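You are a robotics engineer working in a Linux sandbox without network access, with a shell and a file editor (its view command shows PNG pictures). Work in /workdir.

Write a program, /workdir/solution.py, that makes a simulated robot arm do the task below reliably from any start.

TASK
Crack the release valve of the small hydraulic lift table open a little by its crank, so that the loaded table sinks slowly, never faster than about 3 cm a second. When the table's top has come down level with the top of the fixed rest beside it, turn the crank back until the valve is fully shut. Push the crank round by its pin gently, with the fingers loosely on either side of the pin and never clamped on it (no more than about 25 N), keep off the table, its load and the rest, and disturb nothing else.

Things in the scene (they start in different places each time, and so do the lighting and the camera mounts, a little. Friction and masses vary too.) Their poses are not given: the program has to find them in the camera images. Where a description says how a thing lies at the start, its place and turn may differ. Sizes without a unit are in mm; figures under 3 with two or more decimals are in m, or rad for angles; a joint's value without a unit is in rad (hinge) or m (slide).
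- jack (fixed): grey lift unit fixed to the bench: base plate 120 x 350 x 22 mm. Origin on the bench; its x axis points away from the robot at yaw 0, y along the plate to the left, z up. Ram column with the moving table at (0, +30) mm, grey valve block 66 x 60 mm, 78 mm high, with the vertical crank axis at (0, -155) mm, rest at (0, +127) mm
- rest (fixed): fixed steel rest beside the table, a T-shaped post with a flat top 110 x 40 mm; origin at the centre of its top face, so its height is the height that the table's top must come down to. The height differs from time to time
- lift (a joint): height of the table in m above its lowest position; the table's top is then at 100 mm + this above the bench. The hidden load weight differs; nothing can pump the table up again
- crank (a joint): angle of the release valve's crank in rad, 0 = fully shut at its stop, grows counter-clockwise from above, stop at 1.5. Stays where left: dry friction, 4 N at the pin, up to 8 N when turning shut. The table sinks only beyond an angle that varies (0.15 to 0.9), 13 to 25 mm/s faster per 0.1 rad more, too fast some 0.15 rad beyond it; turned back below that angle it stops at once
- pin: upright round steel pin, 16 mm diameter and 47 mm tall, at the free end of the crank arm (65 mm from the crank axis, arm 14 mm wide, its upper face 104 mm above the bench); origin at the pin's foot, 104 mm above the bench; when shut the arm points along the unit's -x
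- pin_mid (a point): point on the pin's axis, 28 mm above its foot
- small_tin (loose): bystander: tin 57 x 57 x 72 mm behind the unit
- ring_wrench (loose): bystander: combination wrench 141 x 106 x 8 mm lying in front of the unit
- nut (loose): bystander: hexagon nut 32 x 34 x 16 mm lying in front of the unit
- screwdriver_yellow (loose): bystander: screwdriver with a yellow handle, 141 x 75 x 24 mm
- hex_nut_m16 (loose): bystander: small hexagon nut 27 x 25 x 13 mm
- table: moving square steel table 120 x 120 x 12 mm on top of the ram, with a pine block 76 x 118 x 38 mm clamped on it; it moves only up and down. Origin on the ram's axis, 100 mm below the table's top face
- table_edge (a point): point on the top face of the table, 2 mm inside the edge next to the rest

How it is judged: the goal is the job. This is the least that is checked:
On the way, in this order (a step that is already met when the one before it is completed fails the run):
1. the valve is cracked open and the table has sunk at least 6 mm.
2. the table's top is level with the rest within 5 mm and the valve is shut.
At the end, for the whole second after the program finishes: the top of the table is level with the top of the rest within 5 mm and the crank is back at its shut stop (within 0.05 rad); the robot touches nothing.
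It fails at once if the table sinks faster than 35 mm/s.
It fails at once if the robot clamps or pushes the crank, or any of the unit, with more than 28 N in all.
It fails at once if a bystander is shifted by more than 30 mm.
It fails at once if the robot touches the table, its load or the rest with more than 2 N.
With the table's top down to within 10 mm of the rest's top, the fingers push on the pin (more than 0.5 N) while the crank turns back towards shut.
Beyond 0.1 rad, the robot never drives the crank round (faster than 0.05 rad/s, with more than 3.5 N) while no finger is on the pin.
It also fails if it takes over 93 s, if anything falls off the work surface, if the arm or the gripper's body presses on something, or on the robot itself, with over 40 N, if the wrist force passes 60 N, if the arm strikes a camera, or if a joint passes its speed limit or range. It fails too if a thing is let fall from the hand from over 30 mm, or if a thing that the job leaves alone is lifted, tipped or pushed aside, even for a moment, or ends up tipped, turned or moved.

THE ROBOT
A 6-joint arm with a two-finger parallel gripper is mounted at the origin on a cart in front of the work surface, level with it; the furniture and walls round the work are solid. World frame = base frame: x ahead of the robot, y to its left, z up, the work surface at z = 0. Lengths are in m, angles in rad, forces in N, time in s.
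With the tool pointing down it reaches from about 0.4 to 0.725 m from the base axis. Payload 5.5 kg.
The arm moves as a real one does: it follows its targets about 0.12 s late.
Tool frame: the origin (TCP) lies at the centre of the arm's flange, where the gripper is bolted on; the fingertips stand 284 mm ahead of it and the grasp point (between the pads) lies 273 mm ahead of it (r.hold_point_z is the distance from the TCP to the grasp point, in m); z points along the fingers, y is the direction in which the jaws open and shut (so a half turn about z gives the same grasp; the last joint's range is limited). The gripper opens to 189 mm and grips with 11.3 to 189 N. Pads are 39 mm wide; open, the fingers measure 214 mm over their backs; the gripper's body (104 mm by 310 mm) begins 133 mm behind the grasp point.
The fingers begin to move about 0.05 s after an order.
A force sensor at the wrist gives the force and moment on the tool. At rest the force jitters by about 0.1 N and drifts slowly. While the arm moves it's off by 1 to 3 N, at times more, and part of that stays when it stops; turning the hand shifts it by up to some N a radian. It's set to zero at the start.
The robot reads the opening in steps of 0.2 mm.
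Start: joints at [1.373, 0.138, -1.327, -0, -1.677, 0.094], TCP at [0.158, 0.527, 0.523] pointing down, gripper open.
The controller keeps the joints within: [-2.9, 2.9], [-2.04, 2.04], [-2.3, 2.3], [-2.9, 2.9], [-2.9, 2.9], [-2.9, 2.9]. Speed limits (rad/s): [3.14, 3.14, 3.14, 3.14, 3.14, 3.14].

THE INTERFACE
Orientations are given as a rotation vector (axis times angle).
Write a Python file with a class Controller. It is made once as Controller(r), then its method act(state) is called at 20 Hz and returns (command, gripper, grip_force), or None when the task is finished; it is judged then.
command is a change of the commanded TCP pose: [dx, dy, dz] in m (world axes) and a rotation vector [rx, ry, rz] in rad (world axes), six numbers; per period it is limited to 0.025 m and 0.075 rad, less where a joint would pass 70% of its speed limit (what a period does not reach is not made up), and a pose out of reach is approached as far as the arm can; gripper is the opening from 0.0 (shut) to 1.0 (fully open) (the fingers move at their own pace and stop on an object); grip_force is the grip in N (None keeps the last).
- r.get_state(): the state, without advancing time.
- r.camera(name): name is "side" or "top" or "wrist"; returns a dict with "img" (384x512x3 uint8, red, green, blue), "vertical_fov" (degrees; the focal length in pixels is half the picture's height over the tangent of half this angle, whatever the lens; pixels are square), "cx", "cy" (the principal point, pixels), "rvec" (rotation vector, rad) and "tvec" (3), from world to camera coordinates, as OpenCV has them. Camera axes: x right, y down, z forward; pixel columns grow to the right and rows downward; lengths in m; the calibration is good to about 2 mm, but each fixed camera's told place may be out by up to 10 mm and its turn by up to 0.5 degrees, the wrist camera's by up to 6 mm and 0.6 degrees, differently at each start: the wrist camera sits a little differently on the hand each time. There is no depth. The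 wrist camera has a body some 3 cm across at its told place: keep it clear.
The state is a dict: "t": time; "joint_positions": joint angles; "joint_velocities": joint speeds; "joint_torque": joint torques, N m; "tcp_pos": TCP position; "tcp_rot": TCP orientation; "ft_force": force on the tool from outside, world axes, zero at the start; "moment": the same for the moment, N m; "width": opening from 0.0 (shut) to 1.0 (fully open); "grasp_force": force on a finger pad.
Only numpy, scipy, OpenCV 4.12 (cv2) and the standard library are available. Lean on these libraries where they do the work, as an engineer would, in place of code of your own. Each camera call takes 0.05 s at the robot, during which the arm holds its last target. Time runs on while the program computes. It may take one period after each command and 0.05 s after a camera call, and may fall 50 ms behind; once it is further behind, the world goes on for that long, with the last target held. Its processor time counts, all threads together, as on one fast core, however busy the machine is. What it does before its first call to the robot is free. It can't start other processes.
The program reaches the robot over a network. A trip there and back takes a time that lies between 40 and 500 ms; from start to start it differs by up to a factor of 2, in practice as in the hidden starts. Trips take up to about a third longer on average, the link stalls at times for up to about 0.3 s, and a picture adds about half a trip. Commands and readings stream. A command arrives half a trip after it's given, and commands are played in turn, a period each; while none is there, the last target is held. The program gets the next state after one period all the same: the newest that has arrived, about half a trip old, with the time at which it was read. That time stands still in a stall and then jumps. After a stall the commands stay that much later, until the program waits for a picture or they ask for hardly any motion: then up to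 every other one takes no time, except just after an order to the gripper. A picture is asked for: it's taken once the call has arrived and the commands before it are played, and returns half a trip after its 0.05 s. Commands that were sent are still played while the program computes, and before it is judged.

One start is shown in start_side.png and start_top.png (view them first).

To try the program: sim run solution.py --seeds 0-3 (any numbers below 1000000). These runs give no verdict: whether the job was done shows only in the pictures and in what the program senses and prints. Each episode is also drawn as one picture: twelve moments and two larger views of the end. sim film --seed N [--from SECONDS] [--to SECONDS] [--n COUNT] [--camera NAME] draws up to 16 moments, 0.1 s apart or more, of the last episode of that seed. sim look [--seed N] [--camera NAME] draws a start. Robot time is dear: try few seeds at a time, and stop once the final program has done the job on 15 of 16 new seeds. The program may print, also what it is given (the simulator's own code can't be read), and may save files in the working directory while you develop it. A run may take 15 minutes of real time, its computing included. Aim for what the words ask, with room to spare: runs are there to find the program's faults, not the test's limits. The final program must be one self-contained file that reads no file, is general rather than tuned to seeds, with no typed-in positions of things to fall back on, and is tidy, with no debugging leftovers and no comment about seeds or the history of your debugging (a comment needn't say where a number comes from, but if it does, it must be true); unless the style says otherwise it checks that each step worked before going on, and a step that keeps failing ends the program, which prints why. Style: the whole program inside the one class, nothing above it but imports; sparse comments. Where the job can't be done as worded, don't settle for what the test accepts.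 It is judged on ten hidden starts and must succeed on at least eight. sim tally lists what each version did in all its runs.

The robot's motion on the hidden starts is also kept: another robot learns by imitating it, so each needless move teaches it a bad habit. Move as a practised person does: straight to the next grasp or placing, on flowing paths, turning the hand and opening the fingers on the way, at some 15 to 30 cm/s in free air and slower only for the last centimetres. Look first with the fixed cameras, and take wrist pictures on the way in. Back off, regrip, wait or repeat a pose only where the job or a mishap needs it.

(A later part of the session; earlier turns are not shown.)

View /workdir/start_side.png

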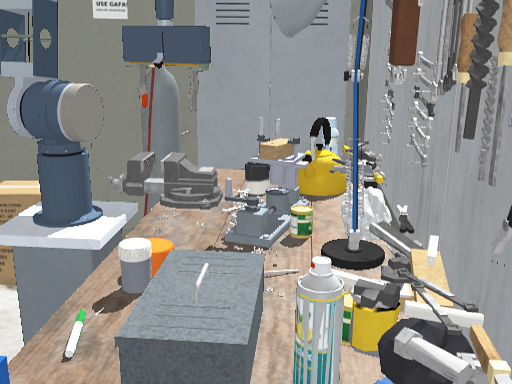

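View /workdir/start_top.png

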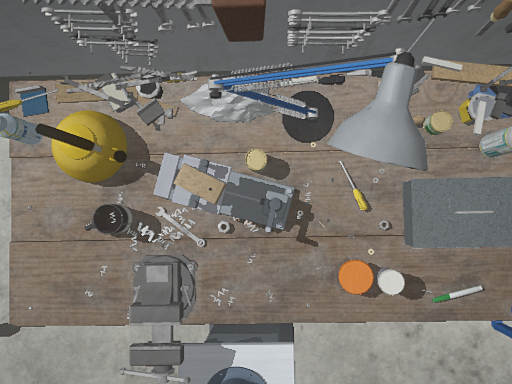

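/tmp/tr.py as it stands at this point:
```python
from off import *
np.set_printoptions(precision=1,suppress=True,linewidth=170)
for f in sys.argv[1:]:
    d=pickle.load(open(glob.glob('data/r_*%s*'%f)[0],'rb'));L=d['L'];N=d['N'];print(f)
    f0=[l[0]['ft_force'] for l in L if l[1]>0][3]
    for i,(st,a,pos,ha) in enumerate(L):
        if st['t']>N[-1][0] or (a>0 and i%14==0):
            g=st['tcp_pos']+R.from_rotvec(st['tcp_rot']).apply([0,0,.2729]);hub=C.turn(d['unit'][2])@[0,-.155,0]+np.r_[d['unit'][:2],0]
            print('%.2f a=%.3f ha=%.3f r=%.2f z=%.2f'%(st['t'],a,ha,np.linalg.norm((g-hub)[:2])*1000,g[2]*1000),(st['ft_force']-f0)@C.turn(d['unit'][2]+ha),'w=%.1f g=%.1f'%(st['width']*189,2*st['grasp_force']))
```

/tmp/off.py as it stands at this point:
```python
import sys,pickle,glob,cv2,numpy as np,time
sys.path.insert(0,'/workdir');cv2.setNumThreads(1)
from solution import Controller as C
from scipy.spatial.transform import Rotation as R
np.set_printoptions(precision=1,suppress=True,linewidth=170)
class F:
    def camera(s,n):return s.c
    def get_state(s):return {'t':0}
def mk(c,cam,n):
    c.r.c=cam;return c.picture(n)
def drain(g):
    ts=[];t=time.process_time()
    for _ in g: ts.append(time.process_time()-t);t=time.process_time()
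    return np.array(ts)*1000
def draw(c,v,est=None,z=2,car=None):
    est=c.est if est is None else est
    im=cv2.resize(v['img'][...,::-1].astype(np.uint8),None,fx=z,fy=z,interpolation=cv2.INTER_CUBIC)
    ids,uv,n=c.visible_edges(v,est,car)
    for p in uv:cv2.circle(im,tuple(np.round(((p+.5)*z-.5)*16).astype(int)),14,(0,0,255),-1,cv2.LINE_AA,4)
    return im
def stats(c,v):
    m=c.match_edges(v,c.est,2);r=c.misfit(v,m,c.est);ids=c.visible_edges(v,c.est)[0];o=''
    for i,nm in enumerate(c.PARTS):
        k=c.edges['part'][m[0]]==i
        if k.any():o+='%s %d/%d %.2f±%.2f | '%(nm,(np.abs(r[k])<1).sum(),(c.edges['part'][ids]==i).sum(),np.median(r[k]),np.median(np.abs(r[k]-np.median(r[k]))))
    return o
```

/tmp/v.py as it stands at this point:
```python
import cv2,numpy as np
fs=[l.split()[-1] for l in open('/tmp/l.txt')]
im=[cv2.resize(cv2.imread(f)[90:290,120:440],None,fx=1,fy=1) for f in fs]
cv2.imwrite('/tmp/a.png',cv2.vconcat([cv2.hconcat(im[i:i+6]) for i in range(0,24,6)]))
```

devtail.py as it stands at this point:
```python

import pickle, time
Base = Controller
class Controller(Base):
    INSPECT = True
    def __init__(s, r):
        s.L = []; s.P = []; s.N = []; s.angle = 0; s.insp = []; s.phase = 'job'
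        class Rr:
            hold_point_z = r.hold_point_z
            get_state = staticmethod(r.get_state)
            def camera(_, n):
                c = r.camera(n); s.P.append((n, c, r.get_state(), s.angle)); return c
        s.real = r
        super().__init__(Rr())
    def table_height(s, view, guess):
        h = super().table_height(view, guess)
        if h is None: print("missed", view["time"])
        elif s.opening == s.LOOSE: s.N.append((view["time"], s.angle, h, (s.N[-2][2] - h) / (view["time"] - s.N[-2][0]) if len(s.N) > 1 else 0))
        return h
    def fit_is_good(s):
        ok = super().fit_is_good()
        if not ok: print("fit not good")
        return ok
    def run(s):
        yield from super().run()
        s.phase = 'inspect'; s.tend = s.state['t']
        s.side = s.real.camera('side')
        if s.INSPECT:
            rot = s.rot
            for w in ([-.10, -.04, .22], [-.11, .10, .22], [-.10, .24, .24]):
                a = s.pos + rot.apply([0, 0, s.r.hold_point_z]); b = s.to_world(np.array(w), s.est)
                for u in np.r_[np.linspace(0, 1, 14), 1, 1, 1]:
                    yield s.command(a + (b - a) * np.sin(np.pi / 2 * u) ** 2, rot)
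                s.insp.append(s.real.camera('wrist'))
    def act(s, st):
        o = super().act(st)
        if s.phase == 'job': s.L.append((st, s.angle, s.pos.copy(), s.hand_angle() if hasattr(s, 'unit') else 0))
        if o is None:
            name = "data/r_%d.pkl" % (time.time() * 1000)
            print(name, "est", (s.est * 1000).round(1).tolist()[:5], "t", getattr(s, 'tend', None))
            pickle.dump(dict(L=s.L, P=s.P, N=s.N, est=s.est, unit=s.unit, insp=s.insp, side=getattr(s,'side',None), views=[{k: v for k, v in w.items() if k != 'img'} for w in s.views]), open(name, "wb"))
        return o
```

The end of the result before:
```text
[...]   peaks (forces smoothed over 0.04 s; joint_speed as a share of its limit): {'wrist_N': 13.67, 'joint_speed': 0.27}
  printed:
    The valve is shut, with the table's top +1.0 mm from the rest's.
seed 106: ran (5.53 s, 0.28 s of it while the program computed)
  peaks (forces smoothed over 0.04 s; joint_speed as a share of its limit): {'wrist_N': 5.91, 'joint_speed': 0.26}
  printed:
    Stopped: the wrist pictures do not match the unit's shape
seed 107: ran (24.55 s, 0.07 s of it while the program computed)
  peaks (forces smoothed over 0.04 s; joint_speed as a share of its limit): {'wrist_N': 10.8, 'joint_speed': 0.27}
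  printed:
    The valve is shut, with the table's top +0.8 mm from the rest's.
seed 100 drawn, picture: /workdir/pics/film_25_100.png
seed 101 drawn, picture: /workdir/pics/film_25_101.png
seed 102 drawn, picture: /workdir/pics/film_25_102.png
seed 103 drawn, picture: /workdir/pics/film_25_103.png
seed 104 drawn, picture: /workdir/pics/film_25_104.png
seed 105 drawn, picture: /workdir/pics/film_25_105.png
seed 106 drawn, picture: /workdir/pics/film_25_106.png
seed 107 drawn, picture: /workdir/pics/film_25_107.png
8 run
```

```bash
cd /workdir; sed -i 's/INSPECT = True/INSPECT = False/' devtail.py; cat solution.py devtail.py > dev.py; sim run dev.py --seeds 100; python3 /tmp/sm.py 1; python3 /tmp/tr.py $(ls data/r_* | tail -1 | grep -o '[0-9]\{6\}\.pkl' | cut -c1-6); sim run dev.py --seeds 106
cat > /tmp/f.py <<'E'
from off import *
d=pickle.load(open(sorted(glob.glob('data/r_*'))[-1],'rb'));c=C(F());c.est=d['est'];print(c.est*1000);ims=[]
for p in d['P'][2:4]:
    v=mk(c,p[1],'wrist');print(stats(c,v),c.find_pads(v));ims.append(draw(c,v))
cv2.imwrite('/tmp/a.png',cv2.hconcat(ims))
E
python3 /tmp/f.py
```

View /tmp/a.png

```text
seed 100: ran (20.12 s, 0.06 s of it while the program computed)
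  peaks (forces smoothed over 0.04 s; joint_speed as a share of its limit): {'wrist_N': 17.51, 'joint_speed': 0.26}
  printed:
    Stopped: the crank's shut stop was not felt where it should be
    data/r_1799220321928.pkl est [571.2, 7.6, -286.2, 182.3, 141.2] t None
seed 100 drawn, picture: /workdir/pics/film_26_100.png
1 run
data/r_1799220321928.pkl [ 571.21    7.61 -286.22  182.32  141.21] unit-est [ 0. -0. -0.]
    plate 13/15 0.32±0.18 | valve 12/19 -0.12±0.52 | rest 39/45 0.22±0.43 | table 23/29 0.49±0.33 | block 107/114 -0.01±0.20 |  [255.25 210.  ]
    plate 77/82 -0.15±0.21 | valve 30/46 0.13±0.43 | rest 47/56 -0.10±0.22 | table 86/96 0.08±0.50 | block 102/108 0.12±0.23 |  [255. 210.]
    open contact 0.016..0.014 stop -0.032 end -0.120 fric 11.2 gmax 11.4 Fmax 19.9 | amax 0.56 v 7.7 vmax 10.3 h0 -0.25 drift -0.82 jump 0.28 cyc 0.18 maxcyc 0.27  T 5.3 14.2 18.8
321928
4.76 a=0.030 ha=0.011 r=64.68 z=136.89 [ 0.1  0.2 -0.2] w=22.1 g=0.8
5.86 a=0.209 ha=0.195 r=65.04 z=135.33 [-0.9  0.3 -1.6] w=21.9 g=1.4
7.50 a=0.335 ha=0.320 r=65.97 z=135.48 [ 2.1  0.4 -0.6] w=21.9 g=1.8
9.15 a=0.461 ha=0.447 r=66.46 z=135.48 [ 2.3  0.8 -0.7] w=21.9 g=2.3
10.92 a=0.560 ha=0.561 r=66.93 z=135.50 [ 3.6  0.5 -0.3] w=22.1 g=2.9
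13.47 a=0.560 ha=0.560 r=67.09 z=135.44 [ 0.9 -0.8  0.1] w=21.9 g=1.1
14.27 a=0.548 ha=0.560 r=67.08 z=135.45 [ 1.  -0.6  0. ] w=21.9 g=1.1
14.32 a=0.523 ha=0.560 r=67.10 z=135.45 [ 1.  -0.7  0.1] w=21.9 g=1.1
14.37 a=0.490 ha=0.560 r=67.11 z=135.44 [ 1.1 -0.7 -0.1] w=21.9 g=1.1
14.42 a=0.458 ha=0.560 r=67.07 z=135.48 [ 0.6 -1.1  0. ] w=21.9 g=1.2
14.47 a=0.425 ha=0.547 r=66.31 z=135.93 [-0.2 -3.  -2.6] w=21.9 g=0.0
14.52 a=0.393 ha=0.529 r=65.29 z=137.66 [ 0.8 -3.4  1.2] w=21.9 g=0.0
14.57 a=0.360 ha=0.503 r=65.46 z=138.40 [-0.4 -2.5 -0.2] w=21.9 g=0.0
14.62 a=0.328 ha=0.474 r=65.56 z=138.62 [-0.4 -1.7 -0.7] w=21.9 g=0.0
14.67 a=0.295 ha=0.449 r=65.58 z=138.79 [ 1.2 -8.4 -6. ] w=22.1 g=5.5
14.72 a=0.263 ha=0.420 r=65.77 z=138.73 [ 0.7 -7.5 -4.3] w=22.1 g=5.9
14.77 a=0.230 ha=0.388 r=66.01 z=138.69 [ 0.3 -7.7 -3.4] w=22.1 g=6.3
14.82 a=0.198 ha=0.356 r=66.26 z=138.69 [-0.8 -7.9 -1.7] w=22.1 g=6.7
14.87 a=0.165 ha=0.323 r=66.51 z=138.67 [-2.4 -8.2 -1.4] w=22.1 g=7.2
14.92 a=0.133 ha=0.291 r=66.78 z=138.64 [-2.8 -8.3 -0.2] w=22.1 g=7.7
14.97 a=0.100 ha=0.259 r=67.04 z=138.63 [-4.1 -8.4  0.8] w=22.1 g=8.1
15.02 a=0.068 ha=0.227 r=67.31 z=138.60 [-5.9 -9.4  1.7] w=22.1 g=8.6
15.07 a=0.041 ha=0.195 r=67.59 z=138.58 [ -6.  -10.5   3.4] w=22.1 g=9.1
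15.12 a=0.018 ha=0.164 r=67.84 z=138.57 [ -7.5 -10.3   4.9] w=22.1 g=9.6
15.17 a=-0.001 ha=0.133 r=68.05 z=138.56 [ -9.5 -11.7   5.6] w=22.1 g=10.3
15.22 a=-0.011 ha=0.102 r=68.19 z=138.47 [-10.3 -11.3   5.2] w=22.1 g=10.6
15.27 a=-0.017 ha=0.073 r=68.26 z=138.41 [ -9.7 -11.3   4.5] w=22.1 g=10.7
15.32 a=-0.019 ha=0.048 r=68.32 z=138.28 [-10.1 -10.7   4.5] w=22.1 g=10.7
15.37 a=-0.021 ha=0.027 r=68.32 z=138.20 [ -9.9 -10.7   3.6] w=22.1 g=10.7
15.42 a=-0.023 ha=0.012 r=68.33 z=138.14 [-10.5 -10.4   3.7] w=22.1 g=10.7
15.47 a=-0.025 ha=0.003 r=68.33 z=138.12 [-10.8 -10.7   2.5] w=22.1 g=10.7
15.52 a=-0.027 ha=-0.003 r=68.33 z=138.11 [-10.7 -11.2   2.7] w=22.1 g=10.7
15.57 a=-0.029 ha=-0.006 r=68.34 z=138.10 [-10.8 -11.5   2.7] w=22.1 g=10.8
15.62 a=-0.031 ha=-0.008 r=68.32 z=138.12 [-10.8 -11.5   2.2] w=22.1 g=10.8
15.67 a=-0.033 ha=-0.010 r=68.32 z=138.11 [-11.  -11.6   2.1] w=22.1 g=10.8
15.72 a=-0.035 ha=-0.013 r=68.30 z=138.13 [-11.3 -11.5   1.8] w=22.1 g=10.8
15.77 a=-0.037 ha=-0.015 r=68.34 z=138.09 [-11.6 -11.7   1.8] w=22.1 g=11.0
15.82 a=-0.039 ha=-0.016 r=68.32 z=138.11 [-12.3 -12.    1.9] w=22.1 g=11.2
15.87 a=-0.041 ha=-0.018 r=68.35 z=138.09 [-13.2 -12.1   2.4] w=22.1 g=11.4
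15.92 a=-0.043 ha=-0.020 r=68.30 z=138.12 [-11.5 -11.6   0.5] w=22.1 g=10.8
15.97 a=-0.045 ha=-0.023 r=68.33 z=138.12 [-12.3 -11.9   0.9] w=22.1 g=11.1
16.02 a=-0.047 ha=-0.025 r=68.32 z=138.12 [-12.8 -11.9   1. ] w=22.1 g=11.4
16.07 a=-0.049 ha=-0.027 r=68.32 z=138.11 [-12.1 -12.7  -0.6] w=22.1 g=10.8
16.12 a=-0.051 ha=-0.030 r=68.30 z=138.14 [-12.  -11.8  -0.5] w=22.1 g=11.0
16.17 a=-0.053 ha=-0.032 r=68.35 z=138.09 [-12.9 -12.   -0.5] w=22.1 g=11.3
16.21 a=-0.055 ha=-0.033 r=68.33 z=138.11 [-13.3 -12.3  -0.3] w=22.1 g=11.4
16.27 a=-0.057 ha=-0.036 r=68.28 z=138.17 [-11.4 -11.7  -2.6] w=22.1 g=10.8
16.32 a=-0.059 ha=-0.040 r=68.32 z=138.17 [-11.9 -11.9  -4.2] w=22.1 g=11.2
16.37 a=-0.061 ha=-0.042 r=68.36 z=138.20 [-10.8 -11.3  -5.9] w=22.1 g=10.8
16.42 a=-0.063 ha=-0.045 r=68.34 z=138.28 [ -9.  -11.   -6.6] w=22.1 g=10.2
16.47 a=-0.065 ha=-0.048 r=68.34 z=138.32 [ -8.8 -11.   -7.8] w=22.1 g=10.3
16.52 a=-0.067 ha=-0.050 r=68.36 z=138.28 [ -9.1 -10.8  -4.2] w=22.1 g=10.2
16.57 a=-0.069 ha=-0.051 r=68.36 z=138.28 [ -9.3 -11.   -4.8] w=22.1 g=10.3
16.62 a=-0.071 ha=-0.053 r=68.36 z=138.28 [-10.  -11.1  -4.8] w=22.1 g=10.5
16.67 a=-0.073 ha=-0.056 r=68.37 z=138.27 [-10.8 -11.5  -4.8] w=22.1 g=10.7
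16.72 a=-0.075 ha=-0.058 r=68.38 z=138.26 [-11.4 -11.6  -5. ] w=22.1 g=10.9
16.77 a=-0.077 ha=-0.060 r=68.42 z=138.32 [ -9.7 -11.4  -6.2] w=22.1 g=10.5
16.82 a=-0.079 ha=-0.062 r=68.46 z=138.29 [ -9.7 -11.2  -6.9] w=22.1 g=10.4
16.87 a=-0.081 ha=-0.065 r=68.49 z=138.32 [ -9.7 -11.1  -7.4] w=22.1 g=10.4
16.92 a=-0.083 ha=-0.067 r=68.51 z=138.33 [ -9.3 -10.8  -7.7] w=22.1 g=10.3
16.97 a=-0.085 ha=-0.069 r=68.53 z=138.35 [ -9.  -11.2  -8.3] w=22.1 g=10.3
17.02 a=-0.087 ha=-0.072 r=68.56 z=138.35 [ -8.9 -11.   -8.3] w=22.1 g=9.9
17.06 a=-0.089 ha=-0.073 r=68.51 z=138.41 [ -7.6 -10.7  -8.1] w=22.1 g=9.9
17.12 a=-0.091 ha=-0.076 r=68.45 z=138.50 [ -7.4 -10.5  -7.5] w=22.1 g=9.7
17.16 a=-0.093 ha=-0.078 r=68.44 z=138.54 [ -8.5 -11.1  -9.4] w=22.1 g=9.9
17.22 a=-0.095 ha=-0.081 r=68.35 z=138.66 [ -7.3 -10.7  -8.9] w=22.1 g=9.9
17.27 a=-0.097 ha=-0.084 r=68.32 z=138.71 [ -6.8 -10.5  -8.1] w=22.1 g=9.7
17.32 a=-0.099 ha=-0.086 r=68.27 z=138.80 [ -7.3 -10.8  -8.4] w=22.1 g=9.7
17.37 a=-0.101 ha=-0.088 r=68.23 z=138.87 [ -7.3 -10.7  -9. ] w=22.1 g=9.9
17.42 a=-0.103 ha=-0.091 r=68.18 z=138.96 [ -7.  -10.6  -8.1] w=22.1 g=9.6
17.47 a=-0.105 ha=-0.093 r=68.14 z=139.02 [ -6.5 -10.5  -8.4] w=22.1 g=9.6
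17.52 a=-0.107 ha=-0.095 r=68.12 z=139.08 [ -7.  -10.6  -9.6] w=22.1 g=9.7
17.57 a=-0.109 ha=-0.098 r=68.07 z=139.17 [ -6.6 -10.7  -8.4] w=22.1 g=9.6
17.61 a=-0.111 ha=-0.100 r=68.09 z=139.20 [ -6.9 -10.5  -9.6] w=22.1 g=9.6
17.67 a=-0.113 ha=-0.102 r=68.11 z=139.17 [ -6.7 -10.6  -7.5] w=22.1 g=9.7
17.72 a=-0.115 ha=-0.104 r=68.11 z=139.17 [ -7.  -10.8  -6.7] w=22.1 g=9.8
17.77 a=-0.117 ha=-0.105 r=68.15 z=139.14 [ -6.9 -10.5  -6.5] w=22.1 g=9.7
17.82 a=-0.119 ha=-0.107 r=68.15 z=139.13 [ -6.8 -10.5  -6.3] w=22.1 g=9.7
17.87 a=-0.121 ha=-0.109 r=68.16 z=139.14 [ -6.9 -10.7  -6. ] w=22.1 g=9.7
17.92 a=-0.123 ha=-0.111 r=68.19 z=139.13 [ -7.2 -10.6  -5.5] w=22.1 g=9.8
17.97 a=-0.125 ha=-0.113 r=68.19 z=139.12 [ -7.3 -10.8  -4.9] w=22.1 g=9.8
18.02 a=-0.127 ha=-0.115 r=68.22 z=139.12 [ -7.5 -10.6  -4.9] w=22.1 g=9.8
18.07 a=-0.127 ha=-0.117 r=68.25 z=139.10 [ -7.8 -10.6  -4.1] w=22.1 g=9.9
18.12 a=-0.127 ha=-0.118 r=68.24 z=139.12 [ -7.5 -10.8  -3.9] w=22.1 g=9.9
18.17 a=-0.127 ha=-0.120 r=68.26 z=139.09 [ -7.7 -10.7  -3.3] w=22.1 g=9.9
18.22 a=-0.127 ha=-0.128 r=68.24 z=139.12 [-1.1 -1.5 -1.5] w=26.9 g=0.0
18.27 a=-0.127 ha=-0.134 r=68.31 z=139.13 [-1.8 -1.4 -2.6] w=35.3 g=0.0
18.32 a=-0.127 ha=-0.137 r=68.34 z=139.19 [ 1.4 -0.4 -0.9] w=38.4 g=0.0
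18.37 a=-0.127 ha=-0.128 r=69.74 z=139.10 [ 0.  -1.2 -4.2] w=39.4 g=0.0
18.42 a=-0.127 ha=-0.119 r=71.42 z=141.42 [-1.  -1.6 -4.2] w=39.8 g=0.0
18.47 a=-0.127 ha=-0.116 r=71.85 z=146.89 [-0.7 -1.6 -4.7] w=40.0 g=0.0
18.52 a=-0.127 ha=-0.118 r=71.52 z=154.64 [-0.3 -0.6 -1.6] w=40.0 g=0.0
18.57 a=-0.127 ha=-0.118 r=71.07 z=163.09 [ 0.5 -1.  -0.4] w=40.0 g=0.0
18.62 a=-0.127 ha=-0.117 r=70.75 z=171.34 [ 0.  -0.7  1.1] w=40.0 g=0.0
18.67 a=-0.127 ha=-0.116 r=70.51 z=178.88 [ 0.3 -1.   1.4] w=40.0 g=0.0
18.72 a=-0.127 ha=-0.116 r=70.22 z=185.35 [ 0.1 -0.6  2. ] w=40.0 g=0.0
18.77 a=-0.127 ha=-0.117 r=69.89 z=190.13 [-0.5 -0.9  2.2] w=40.0 g=0.0
seed 106: ran (5.48 s, 0.27 s of it while the program computed)
  peaks (forces smoothed over 0.04 s; joint_speed as a share of its limit): {'wrist_N': 6.23, 'joint_speed': 0.26}
  printed:
    fit not good
    fit not good
    Stopped: the wrist pictures do not match the unit's shape
    data/r_1799220356965.pkl est [553.6, 22.0, -115.5, 184.8, 128.2] t None
seed 106 drawn, picture: /workdir/pics/film_27_106.png
1 run
[ 553.6   22.  -115.5  184.8  128.2   -0.2    2.2    1.7    2.2    1.     2.5    0.4   -5.    -6.     1.6   -0.6   -2.2]
plate 15/15 0.10±0.12 | valve 18/18 -0.44±0.33 | rest 44/45 -0.07±0.15 | table 100/105 0.02±0.09 | block 109/109 -0.11±0.13 |  None
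plate 27/27 -0.06±0.05 | valve 43/46 0.06±0.33 | rest 56/56 0.10±0.10 | table 69/69 0.11±0.20 | block 105/108 -0.09±0.14 |  None
```

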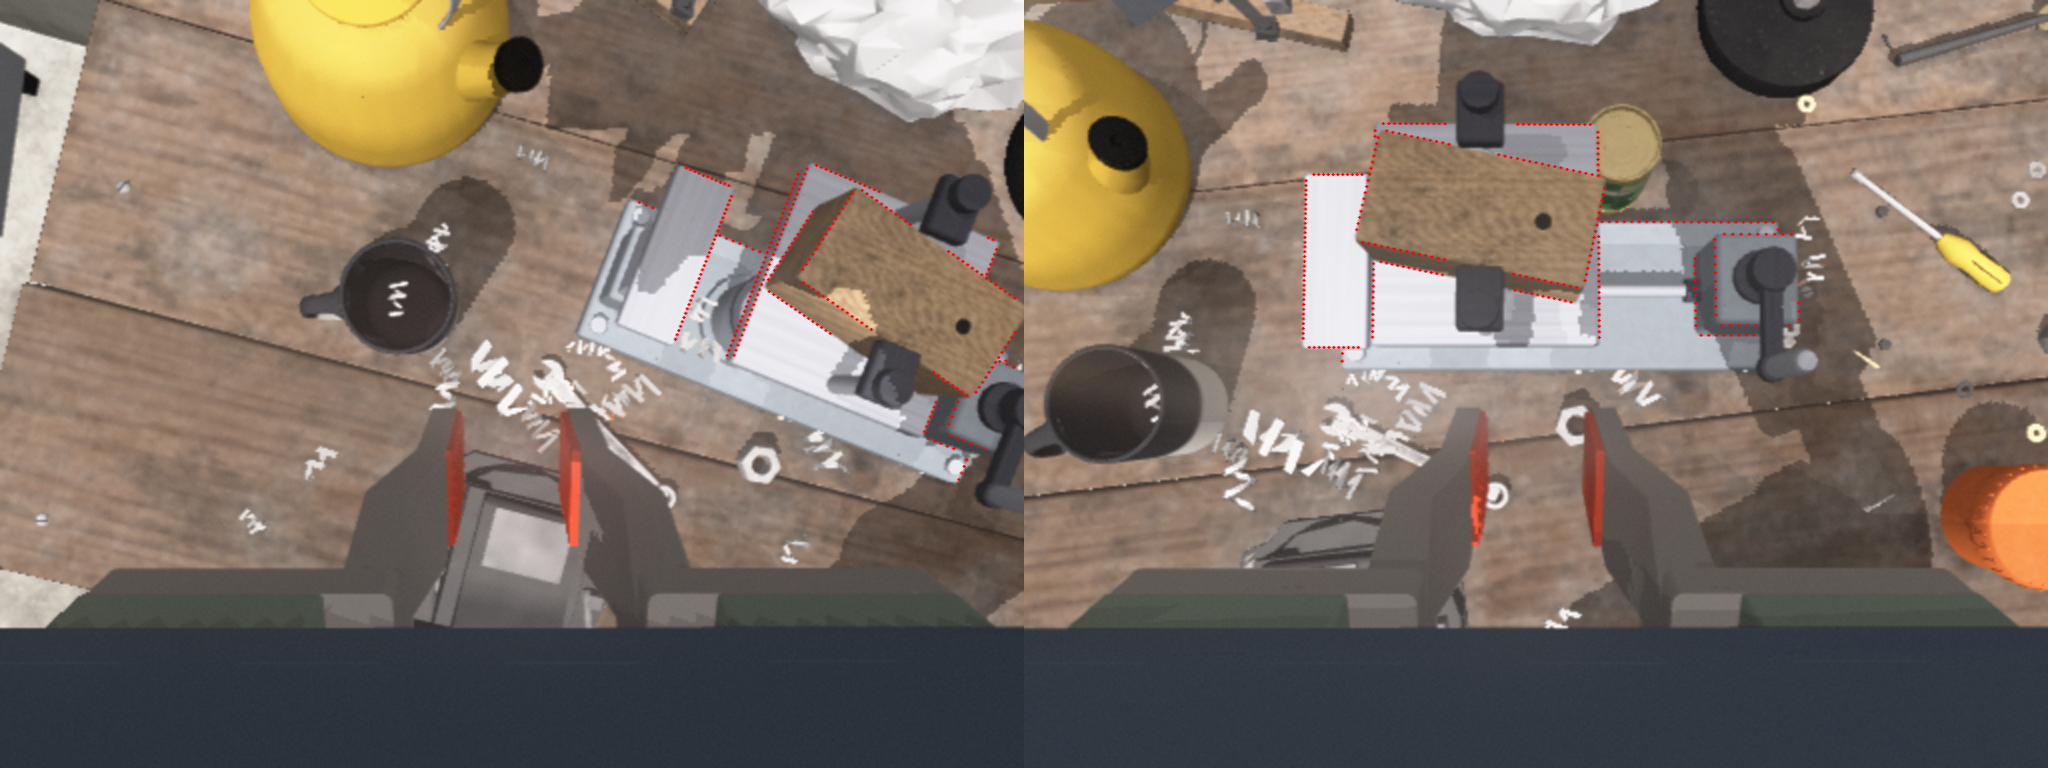

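```bash
cd /workdir; cat > /tmp/f.py <<'E'
from off import *
d=pickle.load(open(sorted(glob.glob('data/r_*'))[-2],'rb'));c=C(F());c.est=d['est'];print(c.est*1000);ims=[]
for k,p in enumerate(d['P'][2:5]+d['P'][-1:]):
    v=mk(c,p[1],'wrist');print(stats(c,v),c.find_pads(v),c.project(v,d['views'][1+k]['tip'],c.est) if k<2 else '');ims.append(draw(c,v)[:620])
cv2.imwrite('/tmp/a.png',cv2.vconcat([cv2.hconcat(ims[:2]),cv2.hconcat(ims[2:])]))
P=d['P'];c=C(F());v=mk(c,P[1][1],'top');c.find_unit(v);c.views=[v];drain(c.fit((5,3,2)));print(c.est*1000,stats(c,v))
for k in (0,1):
    v=mk(c,P[2+k][1],'wrist');v['pads']=c.find_pads(v);v['tip']=d['views'][1+k]['tip']
    for _ in c.study(v):print(k,c.est*1000)
for i in range(4):drain(c.fit((3,)));print(c.est*1000)
for v in c.views:print(stats(c,v))
rows=[]
for f in sorted(glob.glob('data/r_*'))[1:]:
    d=pickle.load(open(f,'rb'));r=[]
    for p in d['P'][2:4]:
        im=p[1]['img'][190:300,190:325].astype(np.float32);red=im[...,0]-2*im[...,1]+im[...,2]
        r+=[im[...,::-1].astype(np.uint8),cv2.cvtColor(np.clip(red/(im[...,0]+20)*500,0,255).astype(np.uint8),cv2.COLOR_GRAY2BGR)]
    rows.append(cv2.vconcat(r))
cv2.imwrite('/tmp/b.png',cv2.resize(cv2.hconcat(rows),None,fx=1.3,fy=1.3))
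E
OMP_NUM_THREADS=1 python3 /tmp/f.py
```

View /tmp/a.png

View /tmp/b.png

```text
[ 571.2    7.6 -286.2  182.3  141.2   -2.9    4.2   -0.9    2.9   -3.4    5.     4.1    0.5   -1.8   -0.3    3.7    2.6]
plate 13/15 0.32±0.18 | valve 12/19 -0.12±0.52 | rest 39/45 0.22±0.43 | table 23/29 0.49±0.33 | block 107/114 -0.01±0.20 |  [255.2 210. ] [[255.1 210.1]]
plate 77/82 -0.15±0.21 | valve 30/46 0.13±0.43 | rest 47/56 -0.10±0.22 | table 86/96 0.08±0.50 | block 102/108 0.12±0.23 |  [255. 210.] [[255.1 210.1]]
plate 64/79 0.17±0.27 | valve 15/29 -0.22±0.27 | table 50/101 0.38±0.33 | block 5/28 -0.57±0.91 |  [255.2 210. ] 
plate 73/87 0.53±0.43 | valve 11/30 -0.15±0.25 | table 10/81 -0.07±0.75 | block 3/30 0.41±1.31 |  [255.2 210. ] 
[ 576.     1.  -284.5  183.1  138.6   -3.9    1.5   -0.2   -0.1    0.2    3.3    0.     0.     0.     0.     0.     0. ] plate 79/79 -0.13±0.10 | valve 35/35 -0.63±0.11 | rest 90/90 -0.01±0.07 | table 111/113 -0.11±0.12 | block 69/70 -0.04±0.14 | 
0 [ 576.     1.  -284.5  183.1  138.6   -3.9    1.5   -0.2   -0.1    0.2    3.3    0.     0.     0.     0.     0.     0. ]
0 [ 576.     1.  -284.5  183.1  138.6   -3.9    1.5   -0.2   -0.1    0.2    3.3    0.     0.     0.     0.     0.     0. ]
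0 [ 569.3    8.4 -284.5  179.   141.    -3.9    1.5   -0.2   -0.1    0.2    3.3    0.     0.     0.     0.     0.     0. ]
0 [ 573.     7.9 -287.4  180.4  141.1   -4.4    5.2   -0.7    2.1   -3.7    3.5   -1.6    2.6    1.9   -0.7    2.2    2.7]
0 [ 573.     7.9 -287.4  180.4  141.1   -4.4    5.2   -0.7    2.1   -3.7    3.5   -1.6    2.6    1.9   -0.7    2.2    2.7]
0 [ 572.9    7.4 -286.   179.6  139.8   -4.     4.5   -0.8    2.3   -3.3    3.4   -0.4    0.4    2.    -0.2    2.4    1.7]
0 [ 572.9    7.4 -286.   179.6  139.8   -4.     4.5   -0.8    2.3   -3.3    3.4   -0.4    0.4    2.    -0.2    2.4    1.7]
0 [ 572.7    6.5 -286.1  178.8  138.4   -3.6    3.8   -0.7    2.2   -3.     3.     1.6   -3.4    1.8    0.8    2.9    0.9]
1 [ 572.7    6.5 -286.1  178.8  138.4   -3.6    3.8   -0.7    2.2   -3.     3.     1.6   -3.4    1.8    0.8    2.9    0.9]
1 [ 571.4    6.9 -288.1  181.   141.    -3.6    4.7   -2.4    1.7   -4.3    3.6    2.6   -2.3   -3.8    0.4    3.3    2.1]
1 [ 571.4    6.9 -288.1  181.   141.    -3.6    4.7   -2.4    1.7   -4.3    3.6    2.6   -2.3   -3.8    0.4    3.3    2.1]
1 [ 571.3    7.2 -287.1  181.7  141.2   -3.2    4.4   -1.6    2.3   -3.8    4.5    3.1   -1.1   -3.1    0.1    3.4    2.4]
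1 [ 571.3    7.2 -287.1  181.7  141.2   -3.2    4.4   -1.6    2.3   -3.8    4.5    3.1   -1.1   -3.1    0.1    3.4    2.4]
1 [ 571.2    7.6 -286.2  182.3  141.2   -2.9    4.2   -0.9    2.9   -3.4    5.     4.1    0.5   -1.8   -0.3    3.7    2.6]
[ 571.3    7.9 -285.   183.1  142.    -3.3    4.5   -0.2    2.8   -3.7    5.1    4.3    2.2   -0.6   -0.8    3.8    3.1]
[ 571.3    8.  -284.7  183.2  142.    -3.4    4.5   -0.     2.9   -3.7    5.2    4.3    2.6   -0.3   -0.9    3.8    3.2]
[ 571.4    8.  -284.6  183.2  142.1   -3.4    4.6   -0.     2.9   -3.7    5.2    4.2    2.7   -0.3   -0.9    3.8    3.2]
[ 571.3    8.  -284.6  183.2  142.    -3.4    4.5   -0.     2.9   -3.7    5.2    4.3    2.7   -0.3   -0.9    3.8    3.1]
plate 78/79 -0.13±0.06 | valve 35/35 -0.66±0.07 | rest 90/90 -0.07±0.08 | table 112/113 -0.05±0.10 | block 70/71 -0.01±0.17 | 
plate 14/15 0.38±0.19 | valve 12/19 -0.16±0.51 | rest 41/45 0.21±0.53 | table 25/29 0.37±0.11 | block 110/114 -0.02±0.23 | 
plate 76/82 -0.14±0.16 | valve 31/46 0.11±0.45 | rest 47/56 -0.13±0.23 | table 89/96 0.01±0.49 | block 102/107 0.11±0.25 |
```

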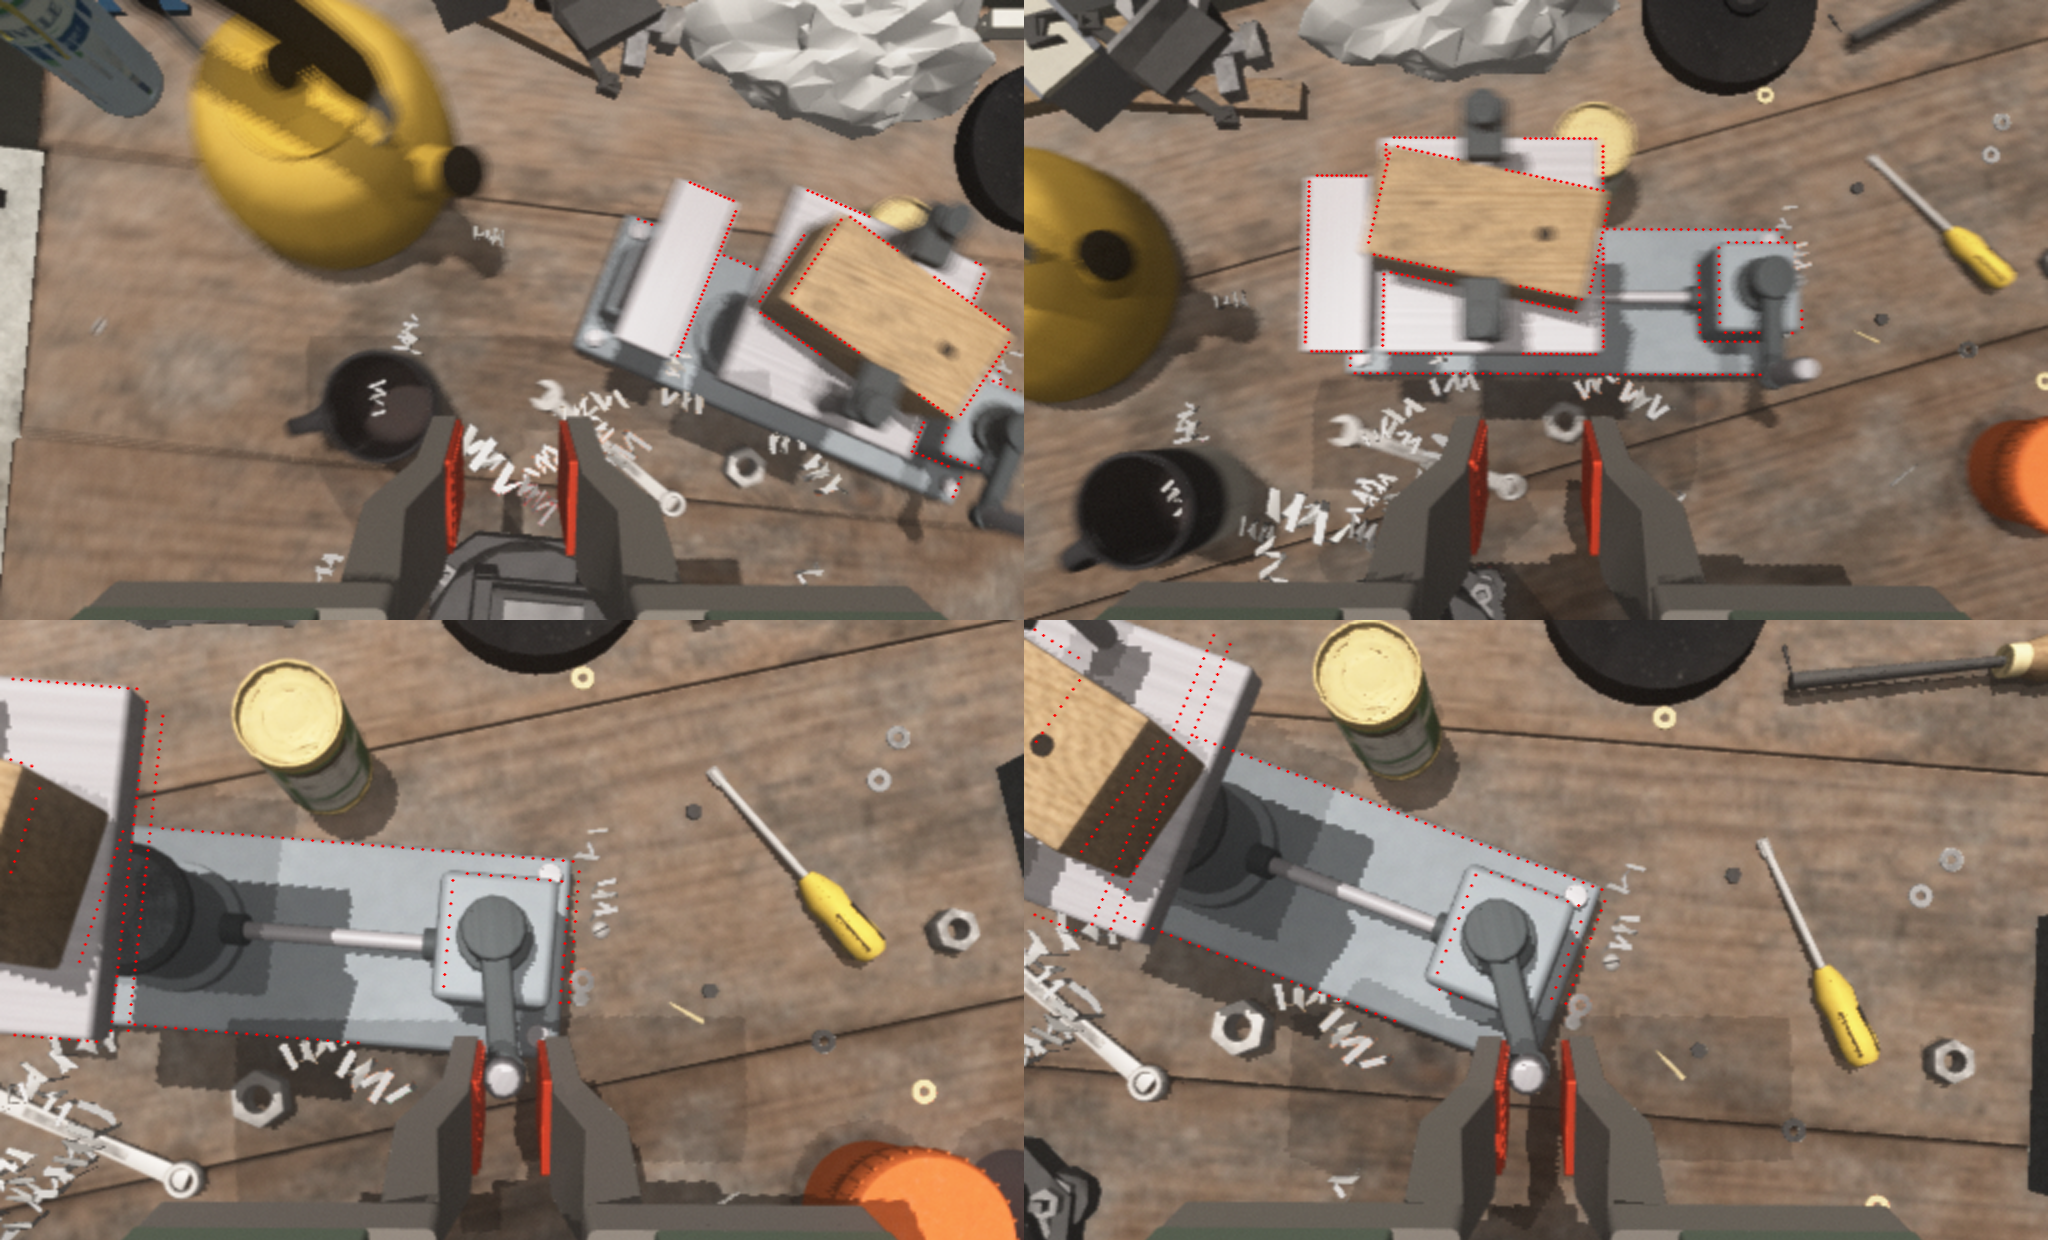

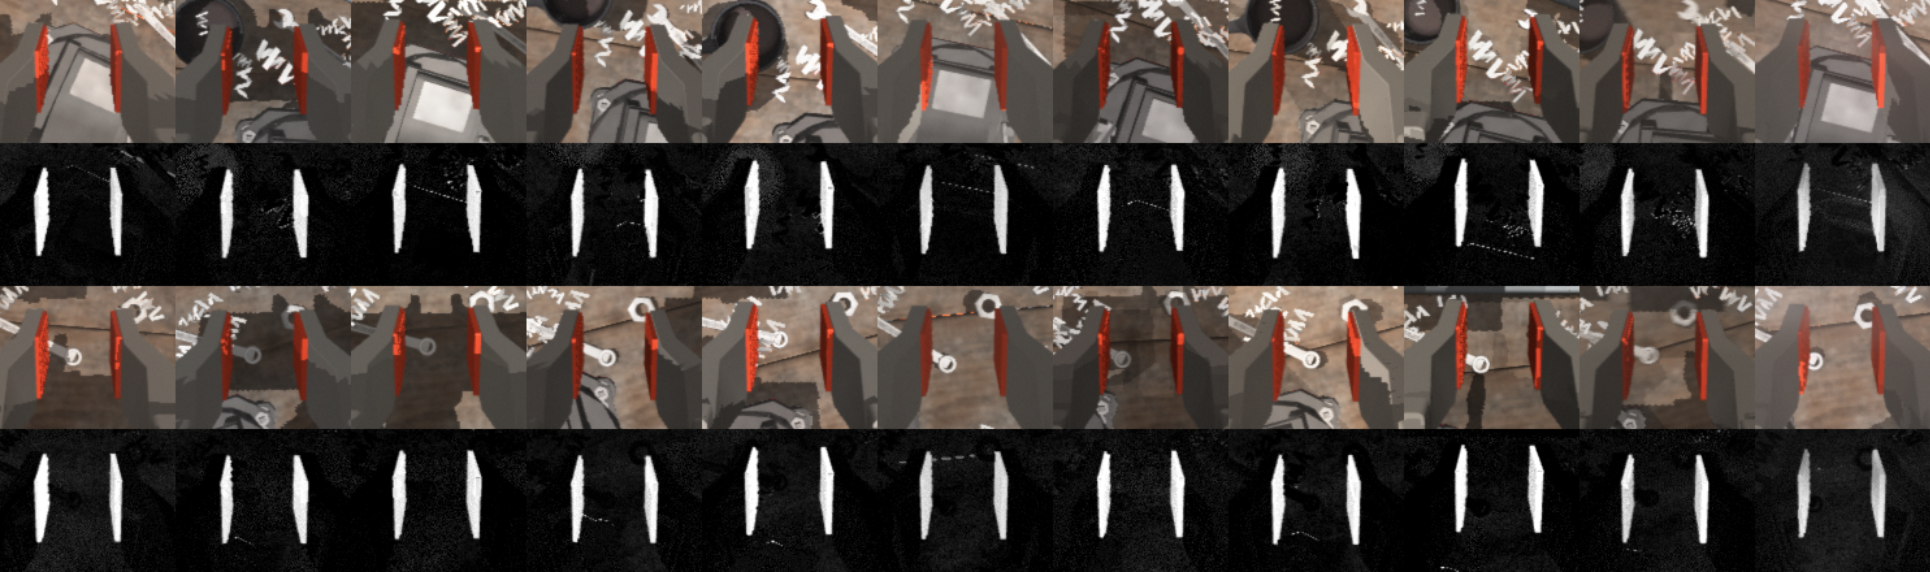

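```bash
cd /workdir; for s in 100 106 $(seq 200 227); do sim look --seed $s --camera wrist; done > /tmp/w.txt; cat > /tmp/v.py <<'E'
import cv2,numpy as np
fs=[l.split()[-1] for l in open('/tmp/w.txt')]
im=[cv2.imread(f)[60:310,190:512] for f in fs]
cv2.imwrite('/tmp/a.png',cv2.vconcat([cv2.hconcat(im[i:i+6]) for i in range(0,30,6)]))
E
python3 /tmp/v.py
cat > /tmp/f.py <<'E'
from off import *
truth=[37.74,45.48,46.05,50.26,48.08,50.60,48.65,59.79,None,None]
for f,tr in zip(sorted(glob.glob('data/r_*'))[1:],truth):
    d=pickle.load(open(f,'rb'));P=d['P'];out=[]
    w=d['views'][1];tip=w['tip'][0]@w['R'].T+w['t']
    for ks in((0,),(1,),(0,2),(1,2),(0,1),(0,1,2)):
        c=C(F());v=mk(c,P[1][1],'top');c.find_unit(v);c.views=[v];drain(c.fit((5,3,2)))
        for k in ks:
            v=mk(c,P[2+k][1],'wrist');v['pads']=c.find_pads(v);v['tip']=(tip[None]-v['t'])@v['R'];drain(c.study(v))
        out.append('%s %.1f/%.1f'%(''.join('ABC'[k] for k in ks),(c.est[3]-c.est[4])*1000,c.est[1]*1000))
    print(tr,out)
E
OMP_NUM_THREADS=1 python3 /tmp/f.py
```

View /tmp/a.png

```text
37.74 ['A 37.8/35.1', 'B 38.3/34.1', 'AC 37.8/33.7', 'BC 38.2/33.6', 'AB 37.9/33.7', 'ABC 38.2/33.8']
45.48 ['A 46.6/39.5', 'B 45.2/39.1', 'AC 46.5/38.8', 'BC 45.8/38.8', 'AB 46.1/38.9', 'ABC 46.4/38.8']
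46.05 ['A 46.0/22.3', 'B 46.2/21.8', 'AC 45.8/21.7', 'BC 46.4/21.6', 'AB 45.9/21.6', 'ABC 46.2/21.7']
50.26 ['A 49.4/39.8', 'B 50.1/39.2', 'AC 49.2/40.4', 'BC 50.6/40.1', 'AB 49.7/39.5', 'ABC 50.3/40.2']
48.08 ['A 47.9/50.9', 'B 48.3/50.6', 'AC 47.8/50.6', 'BC 48.5/50.5', 'AB 47.9/50.8', 'ABC 48.0/50.7']
50.6 ['A 49.3/29.0', 'B 50.4/28.6', 'AC 49.1/28.1', 'BC 50.7/28.1', 'AB 50.2/28.3', 'ABC 50.4/28.2']
48.65 ['A 48.9/60.6', 'B 48.6/60.8', 'AC 49.0/60.4', 'BC 48.8/60.6', 'AB 48.6/60.8', 'ABC 48.5/60.7']
59.79 ['A 60.6/64.1', 'B 60.2/64.4', 'AC 60.6/64.4', 'BC 59.9/64.8', 'AB 60.0/64.7', 'ABC 59.6/64.6']
None ['A 65.0/24.2', 'B 65.8/24.1', 'AC 64.8/24.3', 'BC 66.1/24.5', 'AB 65.1/24.6', 'ABC 65.1/24.5']
None ['A 40.5/6.5', 'B 39.6/10.9', 'AC 40.1/7.4', 'BC 41.6/12.4', 'AB 41.1/7.6', 'ABC 40.6/7.7']
```

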